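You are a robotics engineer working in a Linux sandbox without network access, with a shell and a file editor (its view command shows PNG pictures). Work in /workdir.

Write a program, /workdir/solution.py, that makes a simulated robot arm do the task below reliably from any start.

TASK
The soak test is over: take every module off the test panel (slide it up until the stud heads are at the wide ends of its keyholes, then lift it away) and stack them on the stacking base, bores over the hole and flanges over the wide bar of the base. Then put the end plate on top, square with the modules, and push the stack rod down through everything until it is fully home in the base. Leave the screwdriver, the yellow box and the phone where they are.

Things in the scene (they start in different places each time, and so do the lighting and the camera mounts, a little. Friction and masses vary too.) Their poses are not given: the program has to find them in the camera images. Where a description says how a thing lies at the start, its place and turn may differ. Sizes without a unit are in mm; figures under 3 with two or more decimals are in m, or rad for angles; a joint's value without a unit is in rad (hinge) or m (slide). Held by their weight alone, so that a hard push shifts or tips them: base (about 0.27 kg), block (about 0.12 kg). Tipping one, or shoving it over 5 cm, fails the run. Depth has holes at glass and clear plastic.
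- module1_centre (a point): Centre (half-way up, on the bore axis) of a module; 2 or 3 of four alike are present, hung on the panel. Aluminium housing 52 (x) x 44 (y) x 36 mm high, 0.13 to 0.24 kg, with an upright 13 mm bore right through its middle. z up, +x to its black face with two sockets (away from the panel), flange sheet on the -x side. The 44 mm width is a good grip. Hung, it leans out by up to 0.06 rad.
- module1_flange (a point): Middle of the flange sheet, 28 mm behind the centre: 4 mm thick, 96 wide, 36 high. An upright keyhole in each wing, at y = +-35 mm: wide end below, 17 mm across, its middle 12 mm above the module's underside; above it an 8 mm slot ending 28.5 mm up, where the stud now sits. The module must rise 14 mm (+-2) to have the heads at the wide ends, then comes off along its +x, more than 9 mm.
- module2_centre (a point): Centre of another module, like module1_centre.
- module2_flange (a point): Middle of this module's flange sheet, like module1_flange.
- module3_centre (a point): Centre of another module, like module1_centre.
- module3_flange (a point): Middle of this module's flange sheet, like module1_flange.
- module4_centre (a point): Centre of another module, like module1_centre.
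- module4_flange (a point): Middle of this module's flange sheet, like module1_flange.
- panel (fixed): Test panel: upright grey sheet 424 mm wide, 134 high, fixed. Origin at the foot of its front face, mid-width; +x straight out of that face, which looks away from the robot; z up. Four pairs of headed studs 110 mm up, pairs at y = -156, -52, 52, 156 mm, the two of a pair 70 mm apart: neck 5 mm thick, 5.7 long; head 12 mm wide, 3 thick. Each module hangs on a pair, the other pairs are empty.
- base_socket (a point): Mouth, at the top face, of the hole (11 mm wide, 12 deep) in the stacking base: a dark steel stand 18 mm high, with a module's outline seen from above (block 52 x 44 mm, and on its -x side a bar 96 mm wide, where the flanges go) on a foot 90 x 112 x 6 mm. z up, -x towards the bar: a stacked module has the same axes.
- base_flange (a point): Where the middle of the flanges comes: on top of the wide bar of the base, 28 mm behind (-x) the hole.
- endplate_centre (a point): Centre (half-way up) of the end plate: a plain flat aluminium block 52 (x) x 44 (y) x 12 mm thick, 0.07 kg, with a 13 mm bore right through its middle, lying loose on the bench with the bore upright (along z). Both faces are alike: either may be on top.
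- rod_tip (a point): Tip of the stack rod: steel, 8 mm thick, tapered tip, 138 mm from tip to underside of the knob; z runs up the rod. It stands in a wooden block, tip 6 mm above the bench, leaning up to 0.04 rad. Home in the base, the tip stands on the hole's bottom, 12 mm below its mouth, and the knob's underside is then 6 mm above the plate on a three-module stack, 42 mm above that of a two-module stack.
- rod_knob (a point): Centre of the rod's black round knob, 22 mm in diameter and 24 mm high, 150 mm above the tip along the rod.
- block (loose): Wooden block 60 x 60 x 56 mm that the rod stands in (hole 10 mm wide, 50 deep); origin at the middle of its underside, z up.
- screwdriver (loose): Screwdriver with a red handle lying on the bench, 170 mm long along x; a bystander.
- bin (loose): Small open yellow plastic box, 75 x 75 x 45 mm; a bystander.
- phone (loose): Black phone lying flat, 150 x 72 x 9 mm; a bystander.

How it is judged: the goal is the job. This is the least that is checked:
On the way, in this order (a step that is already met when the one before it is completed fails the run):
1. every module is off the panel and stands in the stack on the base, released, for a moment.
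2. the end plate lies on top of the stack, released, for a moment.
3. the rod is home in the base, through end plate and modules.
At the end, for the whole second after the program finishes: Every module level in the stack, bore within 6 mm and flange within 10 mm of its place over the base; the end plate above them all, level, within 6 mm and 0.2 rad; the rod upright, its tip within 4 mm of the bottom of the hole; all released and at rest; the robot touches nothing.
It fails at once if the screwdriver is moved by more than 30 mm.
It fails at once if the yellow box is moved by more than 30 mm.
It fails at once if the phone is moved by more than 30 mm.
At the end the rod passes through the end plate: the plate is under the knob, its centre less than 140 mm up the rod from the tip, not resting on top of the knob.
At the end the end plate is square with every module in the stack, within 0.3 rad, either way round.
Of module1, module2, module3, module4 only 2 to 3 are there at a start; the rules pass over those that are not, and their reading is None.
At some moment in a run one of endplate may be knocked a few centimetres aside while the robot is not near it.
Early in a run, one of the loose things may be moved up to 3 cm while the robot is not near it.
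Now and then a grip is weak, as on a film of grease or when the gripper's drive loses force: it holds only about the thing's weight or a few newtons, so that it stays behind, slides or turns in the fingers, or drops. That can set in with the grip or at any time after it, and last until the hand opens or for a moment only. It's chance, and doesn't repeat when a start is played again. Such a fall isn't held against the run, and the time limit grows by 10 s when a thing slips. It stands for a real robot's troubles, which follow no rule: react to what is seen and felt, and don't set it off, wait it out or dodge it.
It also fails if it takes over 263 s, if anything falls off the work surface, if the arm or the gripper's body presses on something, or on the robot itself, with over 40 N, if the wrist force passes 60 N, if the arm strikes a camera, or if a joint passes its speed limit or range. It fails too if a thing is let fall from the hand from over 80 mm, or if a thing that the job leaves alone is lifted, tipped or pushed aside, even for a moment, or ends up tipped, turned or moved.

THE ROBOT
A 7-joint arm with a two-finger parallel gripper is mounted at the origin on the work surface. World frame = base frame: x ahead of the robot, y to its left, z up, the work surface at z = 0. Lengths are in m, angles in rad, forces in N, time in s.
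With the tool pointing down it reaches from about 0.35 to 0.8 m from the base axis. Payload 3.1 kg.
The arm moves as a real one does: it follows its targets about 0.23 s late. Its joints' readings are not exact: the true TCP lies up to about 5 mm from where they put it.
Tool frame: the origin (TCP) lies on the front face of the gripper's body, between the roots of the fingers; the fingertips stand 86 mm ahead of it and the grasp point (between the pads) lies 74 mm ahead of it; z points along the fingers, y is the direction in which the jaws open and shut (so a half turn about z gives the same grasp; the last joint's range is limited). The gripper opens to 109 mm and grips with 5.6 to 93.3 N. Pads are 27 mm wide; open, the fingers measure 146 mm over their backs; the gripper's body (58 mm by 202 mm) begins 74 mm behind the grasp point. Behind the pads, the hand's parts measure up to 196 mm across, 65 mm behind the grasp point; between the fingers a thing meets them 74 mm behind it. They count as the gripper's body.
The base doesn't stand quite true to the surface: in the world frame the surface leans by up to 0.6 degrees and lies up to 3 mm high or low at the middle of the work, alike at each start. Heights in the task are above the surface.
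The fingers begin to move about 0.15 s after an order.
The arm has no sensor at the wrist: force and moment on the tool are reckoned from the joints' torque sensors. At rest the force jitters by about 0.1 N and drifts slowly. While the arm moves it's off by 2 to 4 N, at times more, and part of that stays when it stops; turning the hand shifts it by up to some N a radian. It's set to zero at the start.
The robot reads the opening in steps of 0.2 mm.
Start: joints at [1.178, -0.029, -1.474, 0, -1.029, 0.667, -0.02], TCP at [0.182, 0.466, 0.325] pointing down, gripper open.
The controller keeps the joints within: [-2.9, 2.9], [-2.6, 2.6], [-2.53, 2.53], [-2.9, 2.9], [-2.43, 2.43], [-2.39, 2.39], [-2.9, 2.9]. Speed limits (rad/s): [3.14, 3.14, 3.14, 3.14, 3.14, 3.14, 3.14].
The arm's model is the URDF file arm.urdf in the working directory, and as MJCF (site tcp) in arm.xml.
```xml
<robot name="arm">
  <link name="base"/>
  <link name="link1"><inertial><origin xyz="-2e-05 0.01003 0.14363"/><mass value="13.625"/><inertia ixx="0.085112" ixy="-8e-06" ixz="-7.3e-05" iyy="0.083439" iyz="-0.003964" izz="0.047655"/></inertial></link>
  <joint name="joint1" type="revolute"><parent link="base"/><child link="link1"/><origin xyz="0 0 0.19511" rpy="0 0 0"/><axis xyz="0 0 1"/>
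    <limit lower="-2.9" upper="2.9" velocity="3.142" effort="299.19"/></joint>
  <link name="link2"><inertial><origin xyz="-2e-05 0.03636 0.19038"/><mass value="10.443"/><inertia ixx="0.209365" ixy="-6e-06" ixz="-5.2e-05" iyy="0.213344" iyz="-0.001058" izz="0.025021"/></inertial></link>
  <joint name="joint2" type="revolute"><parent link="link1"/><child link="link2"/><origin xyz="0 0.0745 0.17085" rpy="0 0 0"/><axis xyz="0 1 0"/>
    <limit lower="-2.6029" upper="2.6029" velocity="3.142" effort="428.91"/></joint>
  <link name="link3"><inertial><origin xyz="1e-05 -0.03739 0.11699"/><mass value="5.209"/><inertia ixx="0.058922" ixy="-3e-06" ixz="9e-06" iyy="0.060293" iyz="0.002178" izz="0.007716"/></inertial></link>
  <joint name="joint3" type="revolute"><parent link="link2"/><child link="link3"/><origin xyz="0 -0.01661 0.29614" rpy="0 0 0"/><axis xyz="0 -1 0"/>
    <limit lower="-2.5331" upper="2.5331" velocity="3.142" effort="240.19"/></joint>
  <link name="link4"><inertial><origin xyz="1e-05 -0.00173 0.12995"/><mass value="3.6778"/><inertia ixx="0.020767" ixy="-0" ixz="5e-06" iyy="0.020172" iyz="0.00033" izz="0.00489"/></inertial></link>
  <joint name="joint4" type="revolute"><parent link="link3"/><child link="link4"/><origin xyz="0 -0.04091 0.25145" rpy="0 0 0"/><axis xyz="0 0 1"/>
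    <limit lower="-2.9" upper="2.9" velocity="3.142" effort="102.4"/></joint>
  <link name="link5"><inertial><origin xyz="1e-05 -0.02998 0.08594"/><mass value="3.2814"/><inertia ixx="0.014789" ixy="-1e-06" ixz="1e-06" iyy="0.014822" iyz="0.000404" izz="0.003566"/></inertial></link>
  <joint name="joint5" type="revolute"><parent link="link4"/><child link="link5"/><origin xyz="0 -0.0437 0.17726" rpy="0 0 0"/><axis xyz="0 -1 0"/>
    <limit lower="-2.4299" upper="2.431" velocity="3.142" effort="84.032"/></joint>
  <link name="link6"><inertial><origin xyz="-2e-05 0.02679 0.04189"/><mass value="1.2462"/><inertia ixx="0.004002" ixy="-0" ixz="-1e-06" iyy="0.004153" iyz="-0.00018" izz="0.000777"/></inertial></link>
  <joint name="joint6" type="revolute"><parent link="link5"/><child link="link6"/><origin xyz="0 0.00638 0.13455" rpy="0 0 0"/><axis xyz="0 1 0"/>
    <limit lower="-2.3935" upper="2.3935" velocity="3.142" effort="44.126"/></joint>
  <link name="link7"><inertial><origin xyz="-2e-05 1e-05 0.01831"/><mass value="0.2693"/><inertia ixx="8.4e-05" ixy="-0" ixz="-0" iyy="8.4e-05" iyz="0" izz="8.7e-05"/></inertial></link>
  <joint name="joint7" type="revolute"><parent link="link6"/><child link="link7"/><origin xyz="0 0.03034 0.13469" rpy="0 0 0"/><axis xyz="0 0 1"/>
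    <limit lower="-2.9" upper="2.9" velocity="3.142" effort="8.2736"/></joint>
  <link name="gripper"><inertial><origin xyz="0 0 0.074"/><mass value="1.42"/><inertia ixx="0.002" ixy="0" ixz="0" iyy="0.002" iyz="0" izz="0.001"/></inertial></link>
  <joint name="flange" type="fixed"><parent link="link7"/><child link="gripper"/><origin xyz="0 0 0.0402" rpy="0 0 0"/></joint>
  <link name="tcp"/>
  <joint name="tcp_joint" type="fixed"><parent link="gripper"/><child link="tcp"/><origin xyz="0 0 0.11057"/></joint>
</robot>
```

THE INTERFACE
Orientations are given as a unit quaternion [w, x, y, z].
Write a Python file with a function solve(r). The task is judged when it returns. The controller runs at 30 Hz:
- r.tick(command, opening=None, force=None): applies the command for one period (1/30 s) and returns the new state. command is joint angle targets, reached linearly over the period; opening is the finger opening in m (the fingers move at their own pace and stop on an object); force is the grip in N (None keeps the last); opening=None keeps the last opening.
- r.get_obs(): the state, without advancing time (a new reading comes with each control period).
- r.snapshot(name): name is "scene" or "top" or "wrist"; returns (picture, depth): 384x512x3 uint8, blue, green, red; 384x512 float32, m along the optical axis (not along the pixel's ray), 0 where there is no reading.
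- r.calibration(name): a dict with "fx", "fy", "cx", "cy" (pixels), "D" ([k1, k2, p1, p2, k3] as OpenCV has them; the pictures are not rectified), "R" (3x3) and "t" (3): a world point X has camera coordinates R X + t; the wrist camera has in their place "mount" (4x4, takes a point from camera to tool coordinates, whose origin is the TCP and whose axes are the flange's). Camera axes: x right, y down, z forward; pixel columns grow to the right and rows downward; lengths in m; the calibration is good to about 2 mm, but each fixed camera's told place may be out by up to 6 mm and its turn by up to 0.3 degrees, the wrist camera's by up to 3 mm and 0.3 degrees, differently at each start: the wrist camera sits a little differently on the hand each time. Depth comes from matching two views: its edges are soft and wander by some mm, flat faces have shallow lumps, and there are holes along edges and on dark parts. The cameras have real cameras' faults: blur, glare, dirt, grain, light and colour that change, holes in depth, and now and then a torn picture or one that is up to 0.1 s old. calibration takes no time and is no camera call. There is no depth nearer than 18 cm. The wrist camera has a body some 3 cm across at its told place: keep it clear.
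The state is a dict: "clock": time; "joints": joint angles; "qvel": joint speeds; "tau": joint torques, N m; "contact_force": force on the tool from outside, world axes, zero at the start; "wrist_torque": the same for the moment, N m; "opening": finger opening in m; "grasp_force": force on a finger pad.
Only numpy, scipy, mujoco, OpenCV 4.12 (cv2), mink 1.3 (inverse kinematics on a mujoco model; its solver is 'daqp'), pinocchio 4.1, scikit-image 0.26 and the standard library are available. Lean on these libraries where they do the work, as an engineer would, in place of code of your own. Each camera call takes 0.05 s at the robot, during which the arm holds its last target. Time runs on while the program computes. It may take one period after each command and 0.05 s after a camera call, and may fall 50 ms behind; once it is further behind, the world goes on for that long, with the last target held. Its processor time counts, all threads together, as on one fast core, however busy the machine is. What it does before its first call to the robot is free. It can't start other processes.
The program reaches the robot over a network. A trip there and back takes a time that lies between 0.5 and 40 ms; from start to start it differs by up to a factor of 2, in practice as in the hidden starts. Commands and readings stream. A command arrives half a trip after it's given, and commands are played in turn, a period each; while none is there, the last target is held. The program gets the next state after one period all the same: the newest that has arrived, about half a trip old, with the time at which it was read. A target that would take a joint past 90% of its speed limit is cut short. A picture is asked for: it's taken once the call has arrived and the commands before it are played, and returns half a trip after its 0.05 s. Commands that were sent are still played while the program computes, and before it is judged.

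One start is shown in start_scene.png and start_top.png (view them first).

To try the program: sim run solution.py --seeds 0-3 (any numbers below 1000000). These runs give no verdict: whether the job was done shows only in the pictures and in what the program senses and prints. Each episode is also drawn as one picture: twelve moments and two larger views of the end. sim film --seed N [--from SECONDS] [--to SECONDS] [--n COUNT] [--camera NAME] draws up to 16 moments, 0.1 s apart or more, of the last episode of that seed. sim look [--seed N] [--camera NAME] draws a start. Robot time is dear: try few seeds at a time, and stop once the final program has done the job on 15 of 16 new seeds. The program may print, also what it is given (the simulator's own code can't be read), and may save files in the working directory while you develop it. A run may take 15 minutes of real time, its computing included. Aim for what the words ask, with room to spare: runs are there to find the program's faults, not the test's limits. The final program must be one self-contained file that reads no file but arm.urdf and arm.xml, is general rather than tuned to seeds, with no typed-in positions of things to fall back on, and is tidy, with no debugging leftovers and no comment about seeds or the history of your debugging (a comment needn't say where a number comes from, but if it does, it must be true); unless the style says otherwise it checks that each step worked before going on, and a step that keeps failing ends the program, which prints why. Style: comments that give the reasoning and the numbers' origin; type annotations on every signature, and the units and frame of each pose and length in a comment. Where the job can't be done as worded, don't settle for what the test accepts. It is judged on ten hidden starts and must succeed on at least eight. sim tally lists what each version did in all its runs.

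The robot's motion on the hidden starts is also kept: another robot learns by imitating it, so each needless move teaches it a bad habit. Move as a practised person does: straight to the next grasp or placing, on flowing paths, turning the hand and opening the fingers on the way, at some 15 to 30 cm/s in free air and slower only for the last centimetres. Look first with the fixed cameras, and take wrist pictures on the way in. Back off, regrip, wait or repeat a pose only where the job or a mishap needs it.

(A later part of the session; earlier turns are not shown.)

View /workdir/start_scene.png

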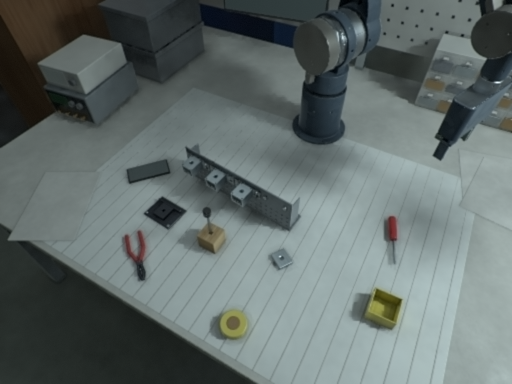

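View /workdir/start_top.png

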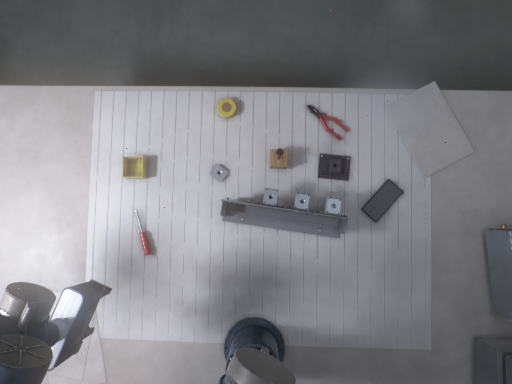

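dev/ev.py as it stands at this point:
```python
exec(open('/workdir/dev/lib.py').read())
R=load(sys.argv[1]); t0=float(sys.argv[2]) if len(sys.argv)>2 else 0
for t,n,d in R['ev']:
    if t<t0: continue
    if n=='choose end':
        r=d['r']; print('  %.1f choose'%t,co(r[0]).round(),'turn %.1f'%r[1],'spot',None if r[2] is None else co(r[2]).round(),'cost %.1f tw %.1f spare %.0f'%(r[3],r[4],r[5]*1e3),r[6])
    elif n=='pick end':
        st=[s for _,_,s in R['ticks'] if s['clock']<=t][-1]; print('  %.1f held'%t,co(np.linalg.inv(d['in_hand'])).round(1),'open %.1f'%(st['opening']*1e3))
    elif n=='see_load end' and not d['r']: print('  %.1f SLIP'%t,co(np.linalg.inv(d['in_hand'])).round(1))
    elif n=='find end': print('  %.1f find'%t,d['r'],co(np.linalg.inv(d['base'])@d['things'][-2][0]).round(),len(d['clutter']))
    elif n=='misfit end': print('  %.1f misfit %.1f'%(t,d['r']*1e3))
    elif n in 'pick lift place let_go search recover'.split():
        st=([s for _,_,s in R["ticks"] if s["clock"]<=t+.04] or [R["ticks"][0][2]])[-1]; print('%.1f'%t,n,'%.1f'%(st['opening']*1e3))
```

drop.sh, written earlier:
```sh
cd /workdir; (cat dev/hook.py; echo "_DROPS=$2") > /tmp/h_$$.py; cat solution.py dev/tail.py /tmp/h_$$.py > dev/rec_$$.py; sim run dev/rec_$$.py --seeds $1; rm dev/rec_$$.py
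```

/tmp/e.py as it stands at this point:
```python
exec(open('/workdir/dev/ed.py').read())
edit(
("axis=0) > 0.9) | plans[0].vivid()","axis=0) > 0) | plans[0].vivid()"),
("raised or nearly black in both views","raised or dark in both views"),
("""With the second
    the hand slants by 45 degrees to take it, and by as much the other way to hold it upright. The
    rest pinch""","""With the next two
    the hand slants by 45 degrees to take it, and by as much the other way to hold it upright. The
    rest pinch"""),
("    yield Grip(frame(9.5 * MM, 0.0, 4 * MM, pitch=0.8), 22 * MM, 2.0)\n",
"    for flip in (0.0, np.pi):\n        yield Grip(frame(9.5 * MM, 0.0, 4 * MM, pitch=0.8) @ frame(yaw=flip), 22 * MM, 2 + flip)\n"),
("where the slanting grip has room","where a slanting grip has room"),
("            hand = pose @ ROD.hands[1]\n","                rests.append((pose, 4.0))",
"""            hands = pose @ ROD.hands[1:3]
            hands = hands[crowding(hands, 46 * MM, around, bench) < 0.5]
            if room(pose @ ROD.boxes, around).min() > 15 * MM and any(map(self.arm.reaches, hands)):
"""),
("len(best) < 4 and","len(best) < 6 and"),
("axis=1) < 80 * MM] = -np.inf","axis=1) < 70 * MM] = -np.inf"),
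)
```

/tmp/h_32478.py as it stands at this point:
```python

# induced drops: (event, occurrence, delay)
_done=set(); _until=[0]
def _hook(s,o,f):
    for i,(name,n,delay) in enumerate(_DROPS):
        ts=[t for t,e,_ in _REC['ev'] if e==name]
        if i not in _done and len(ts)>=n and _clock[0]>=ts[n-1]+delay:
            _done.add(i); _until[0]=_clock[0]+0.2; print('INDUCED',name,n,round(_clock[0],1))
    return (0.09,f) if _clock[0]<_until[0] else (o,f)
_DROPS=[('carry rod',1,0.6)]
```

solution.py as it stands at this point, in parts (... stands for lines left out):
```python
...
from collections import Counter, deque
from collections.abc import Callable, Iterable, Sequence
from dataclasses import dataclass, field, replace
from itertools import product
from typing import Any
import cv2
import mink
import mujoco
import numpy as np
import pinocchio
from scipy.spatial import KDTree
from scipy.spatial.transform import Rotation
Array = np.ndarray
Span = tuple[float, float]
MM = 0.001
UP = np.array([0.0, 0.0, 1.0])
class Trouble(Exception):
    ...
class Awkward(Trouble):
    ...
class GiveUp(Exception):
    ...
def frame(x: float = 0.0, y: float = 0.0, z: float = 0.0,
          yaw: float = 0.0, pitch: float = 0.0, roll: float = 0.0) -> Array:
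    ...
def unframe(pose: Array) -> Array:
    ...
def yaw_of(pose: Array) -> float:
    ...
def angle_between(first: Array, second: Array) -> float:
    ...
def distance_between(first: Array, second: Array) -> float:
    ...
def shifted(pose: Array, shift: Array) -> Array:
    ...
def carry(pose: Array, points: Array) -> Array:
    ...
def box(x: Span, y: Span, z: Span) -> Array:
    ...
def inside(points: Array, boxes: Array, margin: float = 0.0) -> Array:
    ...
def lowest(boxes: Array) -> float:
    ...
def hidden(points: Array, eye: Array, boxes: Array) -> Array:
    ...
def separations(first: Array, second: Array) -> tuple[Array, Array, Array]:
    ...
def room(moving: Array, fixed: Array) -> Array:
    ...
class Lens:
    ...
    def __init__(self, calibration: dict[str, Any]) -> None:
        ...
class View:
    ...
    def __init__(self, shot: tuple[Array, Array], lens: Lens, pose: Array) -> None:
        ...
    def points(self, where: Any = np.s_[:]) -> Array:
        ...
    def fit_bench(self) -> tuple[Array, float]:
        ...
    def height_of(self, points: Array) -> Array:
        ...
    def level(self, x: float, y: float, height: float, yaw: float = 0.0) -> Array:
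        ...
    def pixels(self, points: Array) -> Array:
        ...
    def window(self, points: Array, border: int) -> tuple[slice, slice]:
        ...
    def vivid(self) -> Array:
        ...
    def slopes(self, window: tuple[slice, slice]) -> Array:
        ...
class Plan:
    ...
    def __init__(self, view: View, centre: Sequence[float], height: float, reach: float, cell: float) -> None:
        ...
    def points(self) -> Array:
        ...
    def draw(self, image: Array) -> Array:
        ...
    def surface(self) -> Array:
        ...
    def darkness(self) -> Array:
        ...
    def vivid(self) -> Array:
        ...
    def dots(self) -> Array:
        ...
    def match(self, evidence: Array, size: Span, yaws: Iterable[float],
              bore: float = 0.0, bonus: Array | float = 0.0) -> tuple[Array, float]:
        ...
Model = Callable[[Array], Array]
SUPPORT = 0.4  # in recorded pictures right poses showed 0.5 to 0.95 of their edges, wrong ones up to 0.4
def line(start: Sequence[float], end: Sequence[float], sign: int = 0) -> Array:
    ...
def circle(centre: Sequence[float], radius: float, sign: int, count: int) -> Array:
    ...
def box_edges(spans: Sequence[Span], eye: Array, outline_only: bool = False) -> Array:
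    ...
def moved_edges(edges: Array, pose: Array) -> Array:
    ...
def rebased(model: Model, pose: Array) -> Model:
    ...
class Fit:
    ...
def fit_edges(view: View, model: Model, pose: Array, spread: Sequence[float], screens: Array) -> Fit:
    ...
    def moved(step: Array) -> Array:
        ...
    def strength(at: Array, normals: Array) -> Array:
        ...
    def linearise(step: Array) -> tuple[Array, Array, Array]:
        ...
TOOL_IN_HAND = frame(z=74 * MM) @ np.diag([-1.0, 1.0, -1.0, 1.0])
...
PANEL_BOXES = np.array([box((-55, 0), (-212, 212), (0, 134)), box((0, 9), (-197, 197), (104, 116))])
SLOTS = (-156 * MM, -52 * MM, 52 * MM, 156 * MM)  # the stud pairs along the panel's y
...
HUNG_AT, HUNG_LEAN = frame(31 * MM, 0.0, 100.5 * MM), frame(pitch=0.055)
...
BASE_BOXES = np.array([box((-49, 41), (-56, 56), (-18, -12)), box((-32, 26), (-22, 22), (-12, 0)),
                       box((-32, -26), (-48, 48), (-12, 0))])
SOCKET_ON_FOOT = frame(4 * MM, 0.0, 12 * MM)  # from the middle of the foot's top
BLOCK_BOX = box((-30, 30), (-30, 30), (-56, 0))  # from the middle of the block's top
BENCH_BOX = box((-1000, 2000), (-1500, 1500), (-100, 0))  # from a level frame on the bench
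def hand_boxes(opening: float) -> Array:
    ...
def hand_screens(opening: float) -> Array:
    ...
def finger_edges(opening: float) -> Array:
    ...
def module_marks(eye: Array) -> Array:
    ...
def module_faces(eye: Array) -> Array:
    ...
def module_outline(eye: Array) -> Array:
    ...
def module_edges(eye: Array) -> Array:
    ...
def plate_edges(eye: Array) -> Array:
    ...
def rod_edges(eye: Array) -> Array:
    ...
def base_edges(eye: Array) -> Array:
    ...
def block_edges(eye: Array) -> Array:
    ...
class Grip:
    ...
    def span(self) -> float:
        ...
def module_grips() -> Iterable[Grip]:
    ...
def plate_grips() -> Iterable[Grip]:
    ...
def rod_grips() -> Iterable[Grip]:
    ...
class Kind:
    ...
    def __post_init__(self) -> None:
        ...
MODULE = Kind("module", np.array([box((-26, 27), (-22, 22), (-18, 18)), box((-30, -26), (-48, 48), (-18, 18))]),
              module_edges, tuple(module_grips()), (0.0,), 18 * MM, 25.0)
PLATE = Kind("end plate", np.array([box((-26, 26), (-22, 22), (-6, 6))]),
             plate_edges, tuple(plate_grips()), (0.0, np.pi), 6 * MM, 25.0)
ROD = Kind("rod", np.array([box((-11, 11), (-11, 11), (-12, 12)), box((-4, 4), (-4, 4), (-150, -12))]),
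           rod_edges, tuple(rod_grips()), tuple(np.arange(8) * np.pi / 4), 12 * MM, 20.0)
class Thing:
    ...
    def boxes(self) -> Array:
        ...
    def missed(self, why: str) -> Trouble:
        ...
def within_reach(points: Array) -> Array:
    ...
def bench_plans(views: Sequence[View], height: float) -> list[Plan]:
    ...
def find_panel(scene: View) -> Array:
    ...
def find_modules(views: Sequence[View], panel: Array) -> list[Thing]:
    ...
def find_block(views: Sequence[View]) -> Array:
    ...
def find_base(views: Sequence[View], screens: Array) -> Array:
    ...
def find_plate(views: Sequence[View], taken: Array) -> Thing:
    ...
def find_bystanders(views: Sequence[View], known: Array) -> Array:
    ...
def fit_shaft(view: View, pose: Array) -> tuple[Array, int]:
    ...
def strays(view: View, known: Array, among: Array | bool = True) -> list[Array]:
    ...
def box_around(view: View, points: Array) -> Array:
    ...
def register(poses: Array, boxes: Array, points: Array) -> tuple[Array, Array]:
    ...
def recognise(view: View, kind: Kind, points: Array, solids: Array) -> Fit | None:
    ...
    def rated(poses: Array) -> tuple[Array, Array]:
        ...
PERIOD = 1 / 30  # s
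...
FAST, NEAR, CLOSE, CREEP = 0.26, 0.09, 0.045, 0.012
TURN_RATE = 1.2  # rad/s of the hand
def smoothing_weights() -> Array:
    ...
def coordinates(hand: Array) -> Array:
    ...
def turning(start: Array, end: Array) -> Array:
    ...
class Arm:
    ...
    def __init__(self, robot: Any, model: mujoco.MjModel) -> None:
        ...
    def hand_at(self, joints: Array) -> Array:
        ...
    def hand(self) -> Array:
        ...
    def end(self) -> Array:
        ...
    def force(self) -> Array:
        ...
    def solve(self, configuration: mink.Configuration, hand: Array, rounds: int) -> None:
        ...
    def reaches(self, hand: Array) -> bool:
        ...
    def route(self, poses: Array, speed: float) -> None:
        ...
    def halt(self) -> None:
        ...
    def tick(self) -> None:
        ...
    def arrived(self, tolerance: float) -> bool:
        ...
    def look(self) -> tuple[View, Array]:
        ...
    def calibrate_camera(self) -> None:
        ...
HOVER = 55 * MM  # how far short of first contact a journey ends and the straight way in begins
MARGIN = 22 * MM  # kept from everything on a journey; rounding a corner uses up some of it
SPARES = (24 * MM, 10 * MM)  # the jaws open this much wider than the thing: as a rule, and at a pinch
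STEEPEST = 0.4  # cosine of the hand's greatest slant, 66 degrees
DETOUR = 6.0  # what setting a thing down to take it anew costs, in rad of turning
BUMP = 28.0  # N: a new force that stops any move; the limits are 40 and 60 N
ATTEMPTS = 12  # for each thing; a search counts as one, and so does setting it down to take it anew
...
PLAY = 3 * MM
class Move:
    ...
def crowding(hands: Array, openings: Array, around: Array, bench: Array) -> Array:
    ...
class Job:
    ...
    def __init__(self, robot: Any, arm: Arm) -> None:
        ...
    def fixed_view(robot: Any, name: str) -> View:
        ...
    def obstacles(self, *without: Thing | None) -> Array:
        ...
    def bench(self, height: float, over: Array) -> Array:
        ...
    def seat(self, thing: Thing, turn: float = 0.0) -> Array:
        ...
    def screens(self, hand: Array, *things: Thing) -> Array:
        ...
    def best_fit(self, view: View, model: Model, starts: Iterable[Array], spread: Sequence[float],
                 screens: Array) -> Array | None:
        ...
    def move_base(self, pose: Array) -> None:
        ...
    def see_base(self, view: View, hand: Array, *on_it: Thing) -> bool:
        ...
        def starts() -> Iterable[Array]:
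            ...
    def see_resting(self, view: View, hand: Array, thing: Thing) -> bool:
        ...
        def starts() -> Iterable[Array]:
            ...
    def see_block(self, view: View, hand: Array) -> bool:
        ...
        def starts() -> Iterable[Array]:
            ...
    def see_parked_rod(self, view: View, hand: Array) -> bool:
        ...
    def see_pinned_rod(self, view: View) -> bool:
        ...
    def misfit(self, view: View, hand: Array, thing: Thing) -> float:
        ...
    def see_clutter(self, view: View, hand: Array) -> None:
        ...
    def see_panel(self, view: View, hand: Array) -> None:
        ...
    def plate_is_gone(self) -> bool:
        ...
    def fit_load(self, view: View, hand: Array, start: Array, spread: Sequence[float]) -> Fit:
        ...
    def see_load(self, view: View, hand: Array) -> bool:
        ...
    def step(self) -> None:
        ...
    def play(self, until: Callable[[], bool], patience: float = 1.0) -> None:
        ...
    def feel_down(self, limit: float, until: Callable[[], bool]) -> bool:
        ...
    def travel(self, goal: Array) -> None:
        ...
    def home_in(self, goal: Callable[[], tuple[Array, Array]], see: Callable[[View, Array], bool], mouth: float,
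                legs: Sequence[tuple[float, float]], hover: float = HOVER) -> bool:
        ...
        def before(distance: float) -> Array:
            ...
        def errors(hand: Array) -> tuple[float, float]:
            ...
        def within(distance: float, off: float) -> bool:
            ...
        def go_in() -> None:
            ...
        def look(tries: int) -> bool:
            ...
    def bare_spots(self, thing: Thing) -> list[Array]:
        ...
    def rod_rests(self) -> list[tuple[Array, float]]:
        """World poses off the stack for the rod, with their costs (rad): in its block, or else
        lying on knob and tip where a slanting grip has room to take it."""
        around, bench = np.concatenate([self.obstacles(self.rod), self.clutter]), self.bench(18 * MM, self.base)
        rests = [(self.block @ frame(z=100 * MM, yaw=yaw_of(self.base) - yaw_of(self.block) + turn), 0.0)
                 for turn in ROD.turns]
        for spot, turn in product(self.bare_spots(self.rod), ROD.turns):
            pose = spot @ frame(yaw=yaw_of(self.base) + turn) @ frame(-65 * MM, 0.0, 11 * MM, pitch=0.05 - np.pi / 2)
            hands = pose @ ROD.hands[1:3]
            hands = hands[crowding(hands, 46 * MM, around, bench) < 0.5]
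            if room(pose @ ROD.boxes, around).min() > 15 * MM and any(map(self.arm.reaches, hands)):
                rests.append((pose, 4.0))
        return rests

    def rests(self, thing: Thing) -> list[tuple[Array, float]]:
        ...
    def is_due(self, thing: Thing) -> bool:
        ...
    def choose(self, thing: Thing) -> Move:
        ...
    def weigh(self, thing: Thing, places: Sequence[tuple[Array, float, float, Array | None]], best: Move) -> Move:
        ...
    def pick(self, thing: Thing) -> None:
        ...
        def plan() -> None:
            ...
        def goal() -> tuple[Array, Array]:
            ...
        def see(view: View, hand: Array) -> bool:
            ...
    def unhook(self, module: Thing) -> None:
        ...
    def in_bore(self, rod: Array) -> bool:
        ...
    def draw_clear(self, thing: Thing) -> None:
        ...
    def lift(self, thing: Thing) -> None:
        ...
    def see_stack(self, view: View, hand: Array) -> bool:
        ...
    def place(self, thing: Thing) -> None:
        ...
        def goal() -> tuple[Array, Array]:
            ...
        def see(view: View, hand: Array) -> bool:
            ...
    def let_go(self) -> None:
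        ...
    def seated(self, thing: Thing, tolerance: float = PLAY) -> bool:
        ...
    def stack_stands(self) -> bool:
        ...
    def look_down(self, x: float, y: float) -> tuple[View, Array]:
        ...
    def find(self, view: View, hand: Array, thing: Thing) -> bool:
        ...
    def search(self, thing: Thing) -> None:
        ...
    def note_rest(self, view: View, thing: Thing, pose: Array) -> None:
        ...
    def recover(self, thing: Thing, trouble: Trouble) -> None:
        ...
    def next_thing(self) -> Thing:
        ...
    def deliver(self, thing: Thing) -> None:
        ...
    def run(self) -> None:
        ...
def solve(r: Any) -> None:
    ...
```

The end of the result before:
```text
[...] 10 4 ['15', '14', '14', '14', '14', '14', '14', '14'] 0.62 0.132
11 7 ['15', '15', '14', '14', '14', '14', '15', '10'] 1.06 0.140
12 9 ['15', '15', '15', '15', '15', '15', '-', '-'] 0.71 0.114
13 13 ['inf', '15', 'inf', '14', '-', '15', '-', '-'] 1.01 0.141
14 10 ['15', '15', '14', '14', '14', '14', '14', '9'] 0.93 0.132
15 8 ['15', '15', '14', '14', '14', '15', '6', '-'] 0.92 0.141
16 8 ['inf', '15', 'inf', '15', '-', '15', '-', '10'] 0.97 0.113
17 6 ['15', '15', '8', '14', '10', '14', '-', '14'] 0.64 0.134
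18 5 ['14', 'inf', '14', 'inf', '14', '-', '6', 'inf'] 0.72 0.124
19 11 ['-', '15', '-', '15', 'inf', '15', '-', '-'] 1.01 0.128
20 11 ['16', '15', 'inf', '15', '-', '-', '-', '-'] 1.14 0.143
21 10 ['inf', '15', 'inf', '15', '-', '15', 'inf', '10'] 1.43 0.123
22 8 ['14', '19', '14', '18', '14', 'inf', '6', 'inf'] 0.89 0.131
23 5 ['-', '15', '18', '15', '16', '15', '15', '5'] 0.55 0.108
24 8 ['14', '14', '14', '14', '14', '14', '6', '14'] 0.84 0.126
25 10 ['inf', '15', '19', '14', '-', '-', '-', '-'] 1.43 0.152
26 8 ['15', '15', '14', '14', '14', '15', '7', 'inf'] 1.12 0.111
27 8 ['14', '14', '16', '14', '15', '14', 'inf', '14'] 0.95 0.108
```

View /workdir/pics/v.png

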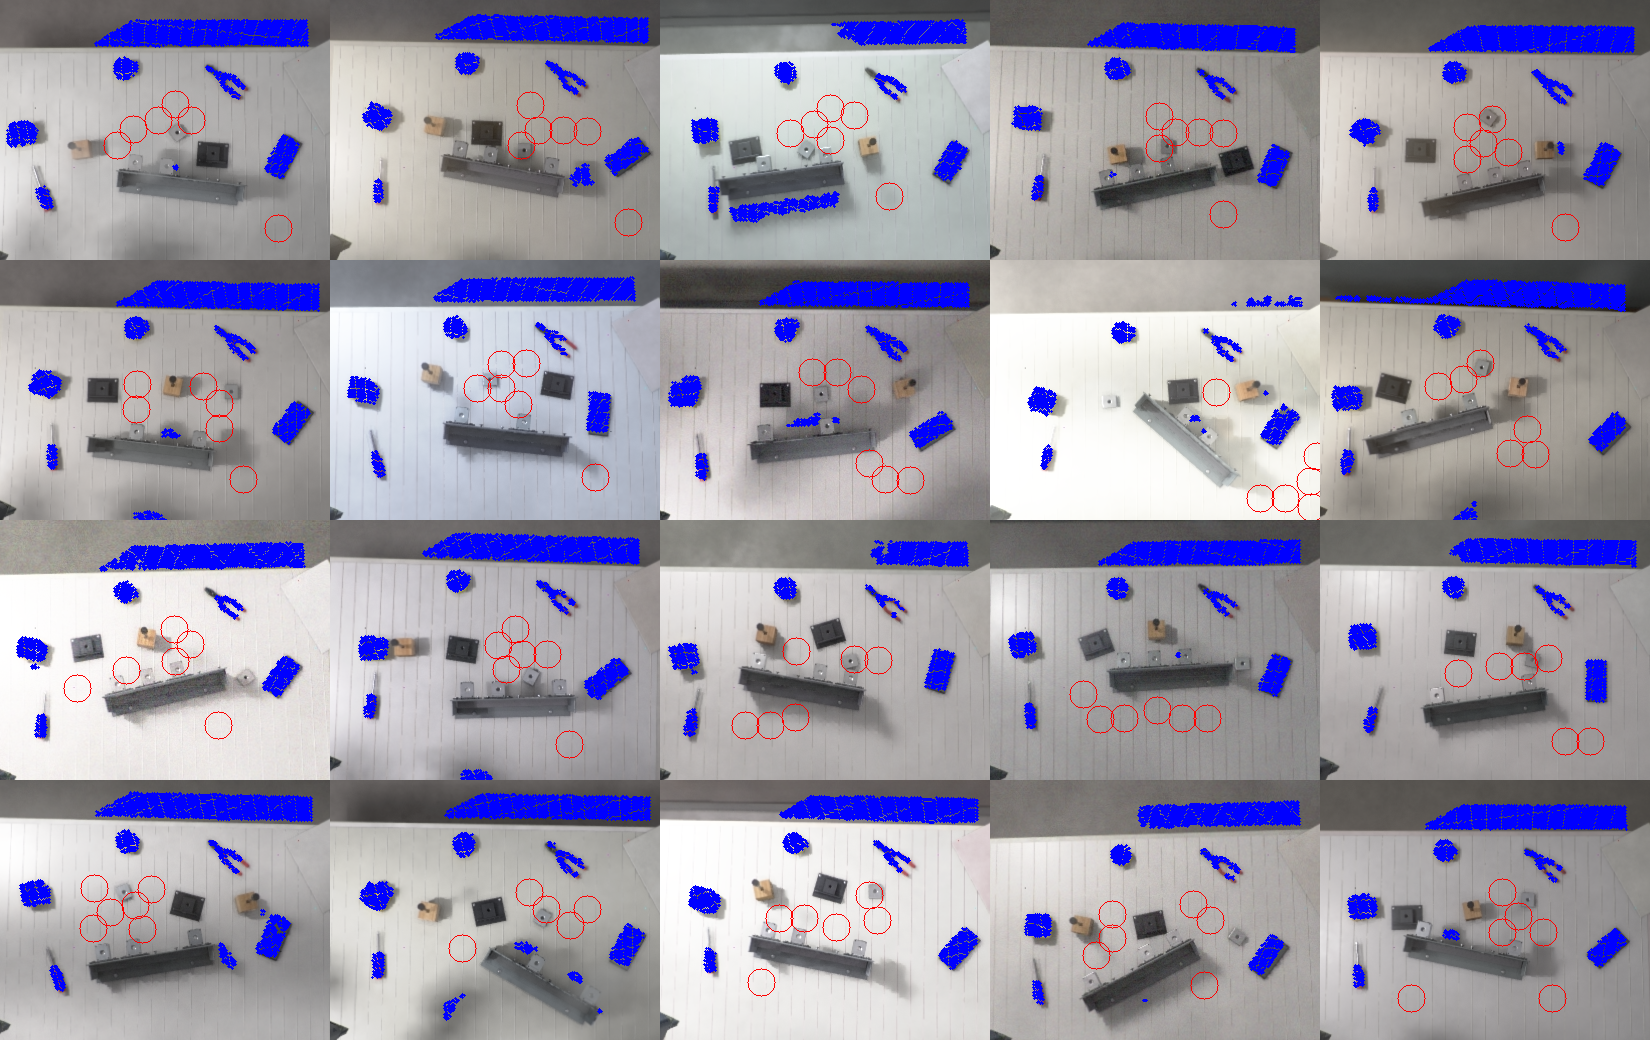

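```bash
cd /workdir && cat > /tmp/e.py <<'EOF'
exec(open('/workdir/dev/ed.py').read())
edit(
("        for spot, turn in product(self.bare_spots(self.rod), ROD.turns):","        fallen = self.rod.lean[2, 2] < 0.9\n        for spot, turn in product(self.bare_spots(self.rod) if fallen else (), ROD.turns):"),
("in its block, or else\n        lying on knob and tip where","in its block or, if it has\n        fallen, lying on knob and tip where"),
)
EOF
python3 /tmp/e.py; bash dev/drop.sh 0 "[('carry rod',1,0.6)]"
```

```text
seed 0: ran (49.73 s, 0.96 s of it while the program computed)
  peaks (forces smoothed over 0.04 s; joint_speed as a share of its limit): {'wrist_N': 10.57, 'joint_speed': 0.6}
  printed:
    module: 0.5 mm from its seat
    module: 1.1 mm from its seat
    end plate: 1.0 mm from its seat
    INDUCED carry rod 1 27.0
    rod: it slipped out of the fingers
    rod: found 9 mm up, tilted by 1.51 rad
    rod: found 9 mm up, tilted by 1.50 rad
    rod: 0.9 mm from its seat
    end plate: 1.8 mm from its seat
    done: the stack is built and the rod is home
    record 29 t 48.3
seed 0 drawn, picture: /workdir/pics/film_62_0.png
1 run
```

```bash
cd /workdir && sim film --seed 0 --from 29 --to 49 --n 16; python3 dev/ev.py 29 26
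```

```text
picture: /workdir/pics/part_8_0.png
26.4 place 21.5
27.6 recover 7.2
27.6 let_go 7.2
28.3 search 46.0
  29.6 find True [ 0. -0. 78. -3.  0. -0.] 3
29.6 pick 99.9
  29.6 choose [   17.     0.     0. -1571.     0. -1571.] turn 0.0 spot [  639.    33.    12.  1400. -1536.   100.] cost 13.1 tw 0.0 spare 24 False
  32.6 held [   17.     -1.1    -0.1 -1566.7     0.  -1570.8] open 23.6
32.6 lift 23.6
32.6 place 23.6
35.2 let_go 23.6
35.8 search 48.0
  37.2 find True [ 0. -0. 78. -3.  0. -0.] 0
37.2 pick 99.9
  37.2 choose [ 10.   0.   4.   0. 800.   0.] turn 1.6 spot None cost 5.3 tw 0.0 spare 24 False
  41.2 held [ 10.2   0.1   3.9   0.  800.2   0. ] open 21.5
41.2 lift 21.5
41.2 place 21.5
  43.4 misfit 0.8
  43.8 misfit 0.9
47.3 let_go 21.5
  48.0 misfit 0.9
  48.1 misfit 1.8
```

View /workdir/pics/part_8_0.png

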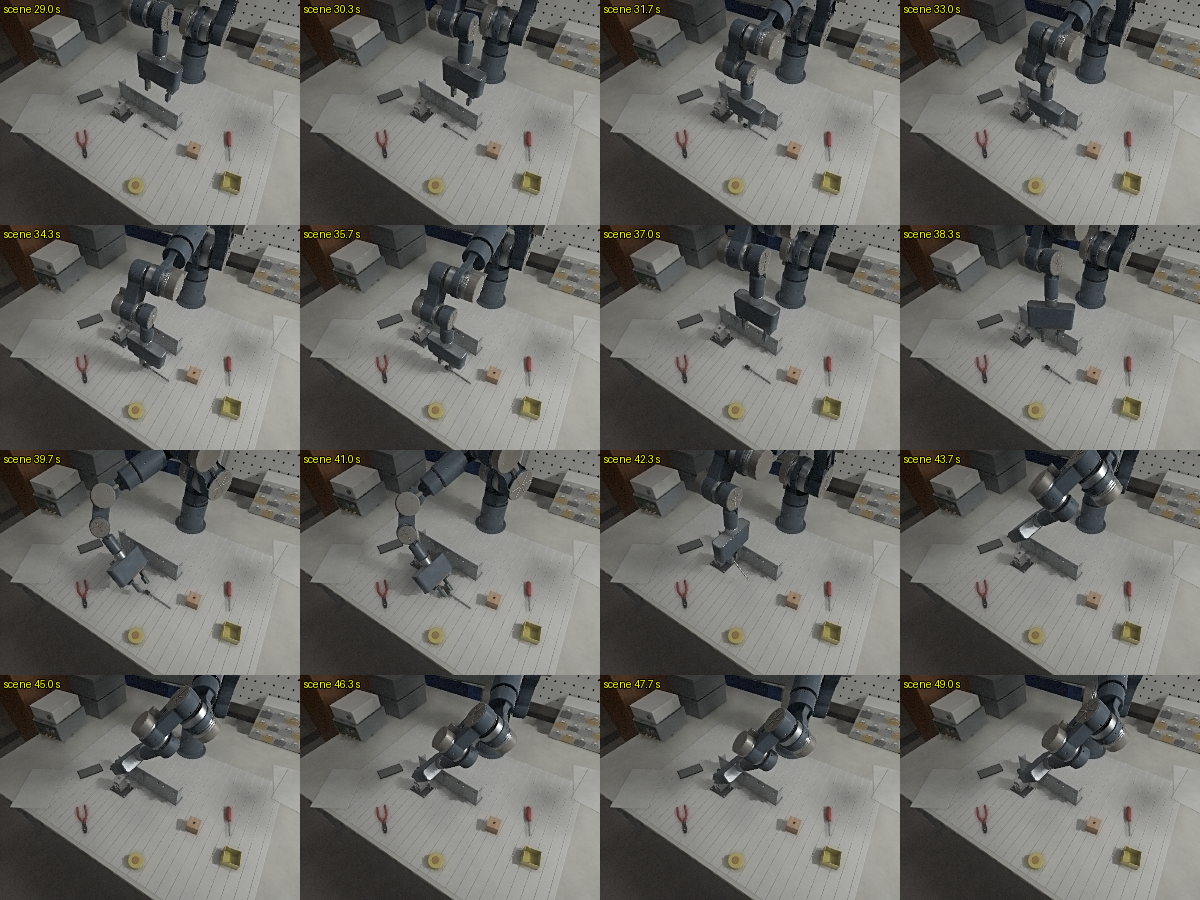

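```bash
cd /workdir && bash dev/drop.sh 7 "[('carry module',2,1.4),('carry rod',1,3.6)]"; bash dev/drop.sh 3 "[('carry end plate',1,1.9),('carry rod',1,-0.0)]"
```

```text
seed 7: ran (71.74 s, 0.72 s of it while the program computed)
  peaks (forces smoothed over 0.04 s; joint_speed as a share of its limit): {'wrist_N': 10.15, 'joint_speed': 0.23}
  printed:
    module: 1.8 mm from its seat
    INDUCED carry module 2 14.5
    module: it has slipped in the fingers
    module: it slipped out of the fingers
    module: found 70 mm up, tilted by 0.00 rad
    module: 2.1 mm from its seat
    end plate: 1.4 mm from its seat
    INDUCED carry rod 1 40.2
    rod: it slipped out of the fingers
    rod: 1.7 mm from its seat
    end plate: 9.8 mm from its seat
    rod: the wrist camera does not show it where it should be
    end plate: 9.9 mm from its seat
    end plate: 0.9 mm from its seat
    rod: it stopped 81 mm short
    rod: it stopped 67 mm short
    rod: it stopped 66 mm short
    rod: it stopped 67 mm short
    end plate: 4.3 mm from its seat
    rod: 1.2 mm from its seat
    end plate: 2.2 mm from its seat
    done: the stack is built and the rod is home
    record 30 t 70.2
seed 7 drawn, picture: /workdir/pics/film_63_7.png
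1 run
seed 3: ran (94.72 s, 3.27 s of it while the program computed)
  peaks (forces smoothed over 0.04 s; joint_speed as a share of its limit): {'wrist_N': 58.04, 'joint_speed': 0.57}
  printed:
    module: 0.7 mm from its seat
    module: 1.3 mm from its seat
    module: 0.7 mm from its seat
    INDUCED carry end plate 1 28.5
    end plate: it has slipped in the fingers
    end plate: it slipped out of the fingers
    end plate: found 132 mm up, tilted by 0.00 rad
    end plate: 1.0 mm from its seat
    INDUCED carry rod 1 35.0
    rod: it slipped out of the fingers
    rod: found 12 mm up, tilted by 1.58 rad
    rod: it must wait, as the end plate is no longer on the stack
    end plate: found 6 mm up, tilted by 0.00 rad
    module: 0.3 mm from its seat
    end plate: the hand has no room to take it and put it down
    end plate: found 6 mm up, tilted by 0.00 rad
    module: 0.2 mm from its seat
    end plate: the stack keeps the hand from it, so the top comes off for now
    module: the hand has no room to take it and put it down
    end plate: found 6 mm up, tilted by 0.00 rad
    module: not on the stack
    module: not on the stack
    module: found 108 mm up, tilted by 0.00 rad
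    module: the hand bumped into something
    module: the hand bumped into something
    module: the hand bumped into something
    module: the hand bumped into something
    module: the hand bumped into something
    module: the hand bumped into something
    module: the hand bumped into something
    module: the hand bumped into something
    module: the hand bumped into something
    giving up: the module could not be stacked in 12 tries
    record 31 t 93.1
seed 3 drawn, picture: /workdir/pics/film_64_3.png
1 run
```

View /workdir/pics/film_63_7.png

View /workdir/pics/film_64_3.png

```bash
cd /workdir && python3 dev/ev.py 30 12; echo; python3 dev/ev.py 31 33 | head -90
```

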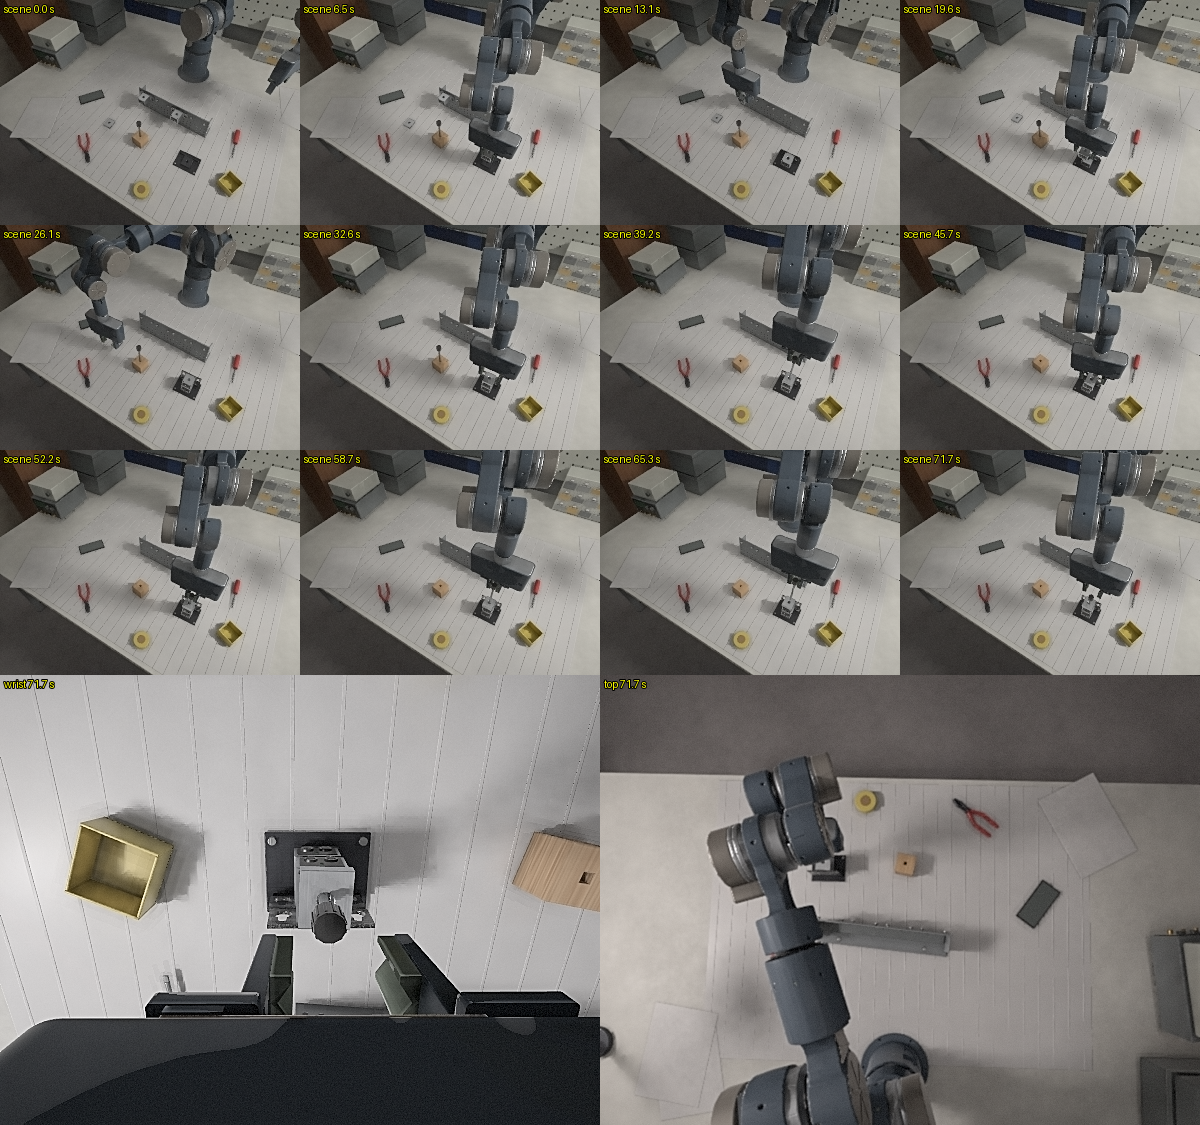

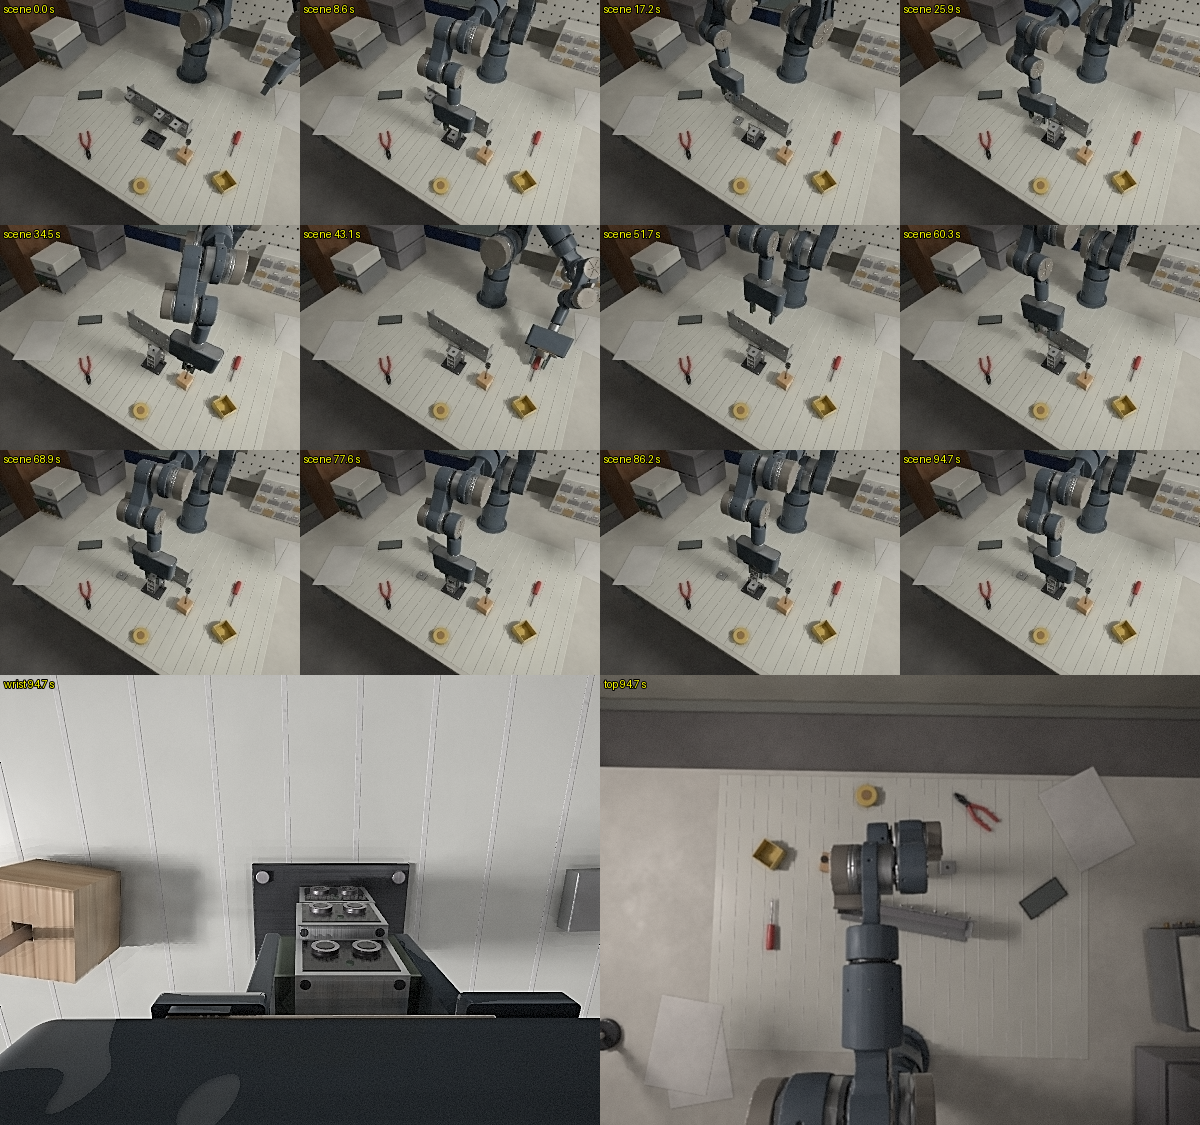

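```text
13.1 place 43.9
  15.0 SLIP [ 0.9 -0.4  2.6  0.  -1.6  0. ]
  15.0 SLIP [ 0.9 -0.4  2.6  0.  -1.6  0. ]
15.0 recover 69.5
15.0 lift 69.5
  15.0 choose [ 0.  0.  2.  0. -0.  0.] turn 0.0 spot [ 282. -318.   18.   21.    6.    9.] cost 6.0 tw 0.0 spare 24 False
15.0 place 69.5
15.2 recover 27.5
15.2 let_go 27.5
15.9 search 68.1
  16.9 find True [ -11. -469.  -12.  -32.  -11.   -1.] 1
16.9 pick 99.9
  16.9 choose [ 0.  0.  2.  0. -0.  0.] turn 0.0 spot None cost 0.1 tw 0.0 spare 24 False
  18.1 choose [ 0.  0.  2.  0. -0.  0.] turn 0.0 spot None cost 0.0 tw 0.0 spare 24 False
  20.0 held [ 0.7 -0.2  1.   0.  -1.1  0. ] open 43.9
20.0 lift 43.9
20.0 place 43.9
22.2 let_go 43.9
  23.0 misfit inf
  23.1 misfit 2.1
23.1 pick 68.1
  23.1 choose [ 0.  0.  8.  0. -0.  0.] turn 0.0 spot None cost 0.1 tw 0.0 spare 24 False
  25.8 choose [ 0.  0.  8.  0. -0.  0.] turn 0.0 spot None cost 0.0 tw 0.0 spare 24 False
  27.9 held [-0.2 -0.4  8.5  0.  -0.5  0. ] open 43.8
27.9 lift 43.8
27.9 place 43.8
32.0 let_go 43.8
  32.7 misfit 1.4
32.7 pick 68.1
  32.7 choose [ 0.  0.  1.  0. -0.  0.] turn 0.0 spot None cost 0.0 tw 0.0 spare 24 False
  36.0 held [ 0.1 -0.3  1.5  0.  -0.4  0. ] open 21.5
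36.0 lift 21.5
36.5 place 21.5
  38.1 misfit 1.2
  38.6 misfit 1.0
40.8 recover 8.4
40.8 let_go 8.4
  41.7 misfit 1.7
  41.8 misfit 10.0
  41.9 misfit 9.9
  42.0 misfit 9.8
42.0 pick 46.0
  42.0 choose [ 0.  0.  1.  0. -0.  0.] turn 0.0 spot [650. -17. 157.  20.   5.  10.] cost 6.0 tw 0.0 spare 24 False
42.3 recover 46.0
42.3 let_go 46.0
  43.1 misfit 10.0
  43.2 misfit 10.0
  43.4 misfit 9.9
43.4 pick 52.0
  43.4 choose [ 0.  0.  8.  0. -0.  0.] turn 0.0 spot None cost 0.0 tw 0.0 spare 24 False
  44.3 choose [  0.   0.   8. 200.  -0.   0.] turn 0.0 spot None cost 2.6 tw 0.2 spare 24 False
  46.4 held [  1.6  -1.1   8.6 180.9  -1.7   0. ] open 48.0
46.4 lift 48.0
46.4 place 48.0
48.8 let_go 48.0
  49.6 misfit 0.9
49.6 pick 77.5
  49.6 choose [ 0.  0.  1.  0. -0.  0.] turn 0.0 spot None cost 0.2 tw 0.0 spare 24 False
  52.2 held [ 0.2  0.   1.4  0.  -0.5 -0. ] open 21.4
52.2 lift 21.4
53.6 place 21.4
  53.8 misfit 1.8
  54.0 misfit 1.8
55.7 recover 21.4
55.7 lift 21.4
56.1 place 21.4
  56.2 misfit 1.0
  56.4 misfit 0.9
58.3 recover 21.4
58.3 lift 21.4
58.8 place 21.4
  59.0 misfit 2.6
  59.1 misfit 2.2
61.0 recover 21.4
61.0 lift 21.4
61.5 place 21.4
  61.7 misfit 2.9
  61.8 misfit 3.0
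63.7 recover 21.4
63.7 lift 21.4
64.3 place 21.4
  64.4 misfit 4.6
  64.5 misfit 4.3
  64.7 misfit 4.1
69.2 let_go 21.4
  69.9 misfit inf
  70.0 misfit 1.2
  70.2 misfit 2.2

  34.5 held [ 0.2 -0.   1.2  0.  -0.4 -0. ] open 21.5
34.5 lift 21.5
35.0 place 21.5
35.7 recover 8.4
35.7 let_go 8.4
36.4 search 46.0
  37.9 find False [  0.   0. 113.  -0.   2.  -0.] 0
  38.4 find False [  0.   0. 113.  -0.   2.  -0.] 0
  40.0 find True [  0.   0. 113.  -0.   2.  -0.] 3
40.0 pick 99.9
  40.0 choose [ 10.   0.   4.   0. 800.   0.] turn 1.6 spot None cost 5.0 tw 0.0 spare 24 False
43.3 recover 46.0
43.3 let_go 46.0
44.0 search 52.0
  46.6 find False [  1.   0. 113.  -0.   2.  -1.] 3
  46.9 find False [  1.   0. 113.  -2.   1.  -1.] 3
  48.3 find True [ -75.  -52.  -13. 1378.    1.   -0.] 4
  50.0 misfit 0.3
50.0 pick 99.9
  50.0 choose [ 10.   0.   4.   0. 800.   0.] turn 0.0 spot None cost inf tw 0.0 spare 24 False
50.0 recover 99.9
50.0 let_go 99.9
50.7 search 105.9
  51.9 find True [ -76.  -53.  -12. 1378.    0.   -0.] 3
  52.2 misfit 0.2
  52.2 choose [ 10.   0.   4.   0. 800.   0.] turn 0.0 spot None cost inf tw 0.0 spare 24 False
52.2 pick 99.9
  52.2 choose [ 10.   0.   4.   0. 800.   0.] turn 0.0 spot None cost inf tw 0.0 spare 24 False
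52.2 recover 99.9
52.2 let_go 99.9
52.9 search 105.9
  53.9 find True [  -76.   -53.   -12. -1764.     0.     0.] 3
  54.2 misfit inf
  54.4 misfit inf
  54.6 misfit inf
  54.7 misfit inf
  54.9 misfit inf
  55.0 misfit inf
55.0 pick 99.9
  55.0 choose [  -2.   11.    8. 1771.   -0.    0.] turn 0.0 spot [  628.  -154.     4. -1579.    13.    -4.] cost 13.2 tw 0.2 spare 24 True
  58.3 held [  -2.2   11.1    8.2 1770.8   -0.7    0. ] open 53.7
58.3 lift 53.7
58.3 place 53.7
62.4 let_go 53.7
63.0 search 85.2
  64.9 find True [   16.  -202.   -11. -1568.     0.     1.] 1
64.9 pick 99.9
  64.9 choose [ 0.  0.  2.  0. -0.  0.] turn 0.0 spot None cost 0.1 tw 0.0 spare 24 False
  66.2 choose [ 0.  0.  2.  0. -0.  0.] turn 0.0 spot None cost 0.0 tw 0.0 spare 24 False
  67.9 held [ 0.7 -0.4  2.6  0.  -1.4 -0. ] open 43.9
67.9 lift 43.9
67.9 place 43.9
68.9 recover 43.9
68.9 lift 43.9
70.2 place 43.9
71.6 recover 43.9
71.6 lift 43.9
73.2 place 43.9
74.5 recover 43.9
74.5 lift 43.9
76.2 place 43.9
78.0 recover 43.9
78.0 lift 43.9
80.0 place 43.9
81.5 recover 43.9
81.5 lift 43.9
82.7 place 43.9
84.2 recover 43.9
84.2 lift 43.9
85.5 place 43.9
87.0 recover 43.9
87.0 lift 43.9
88.2 place 43.9
89.9 recover 43.9
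89.9 lift 43.9
91.5 place 43.9
```

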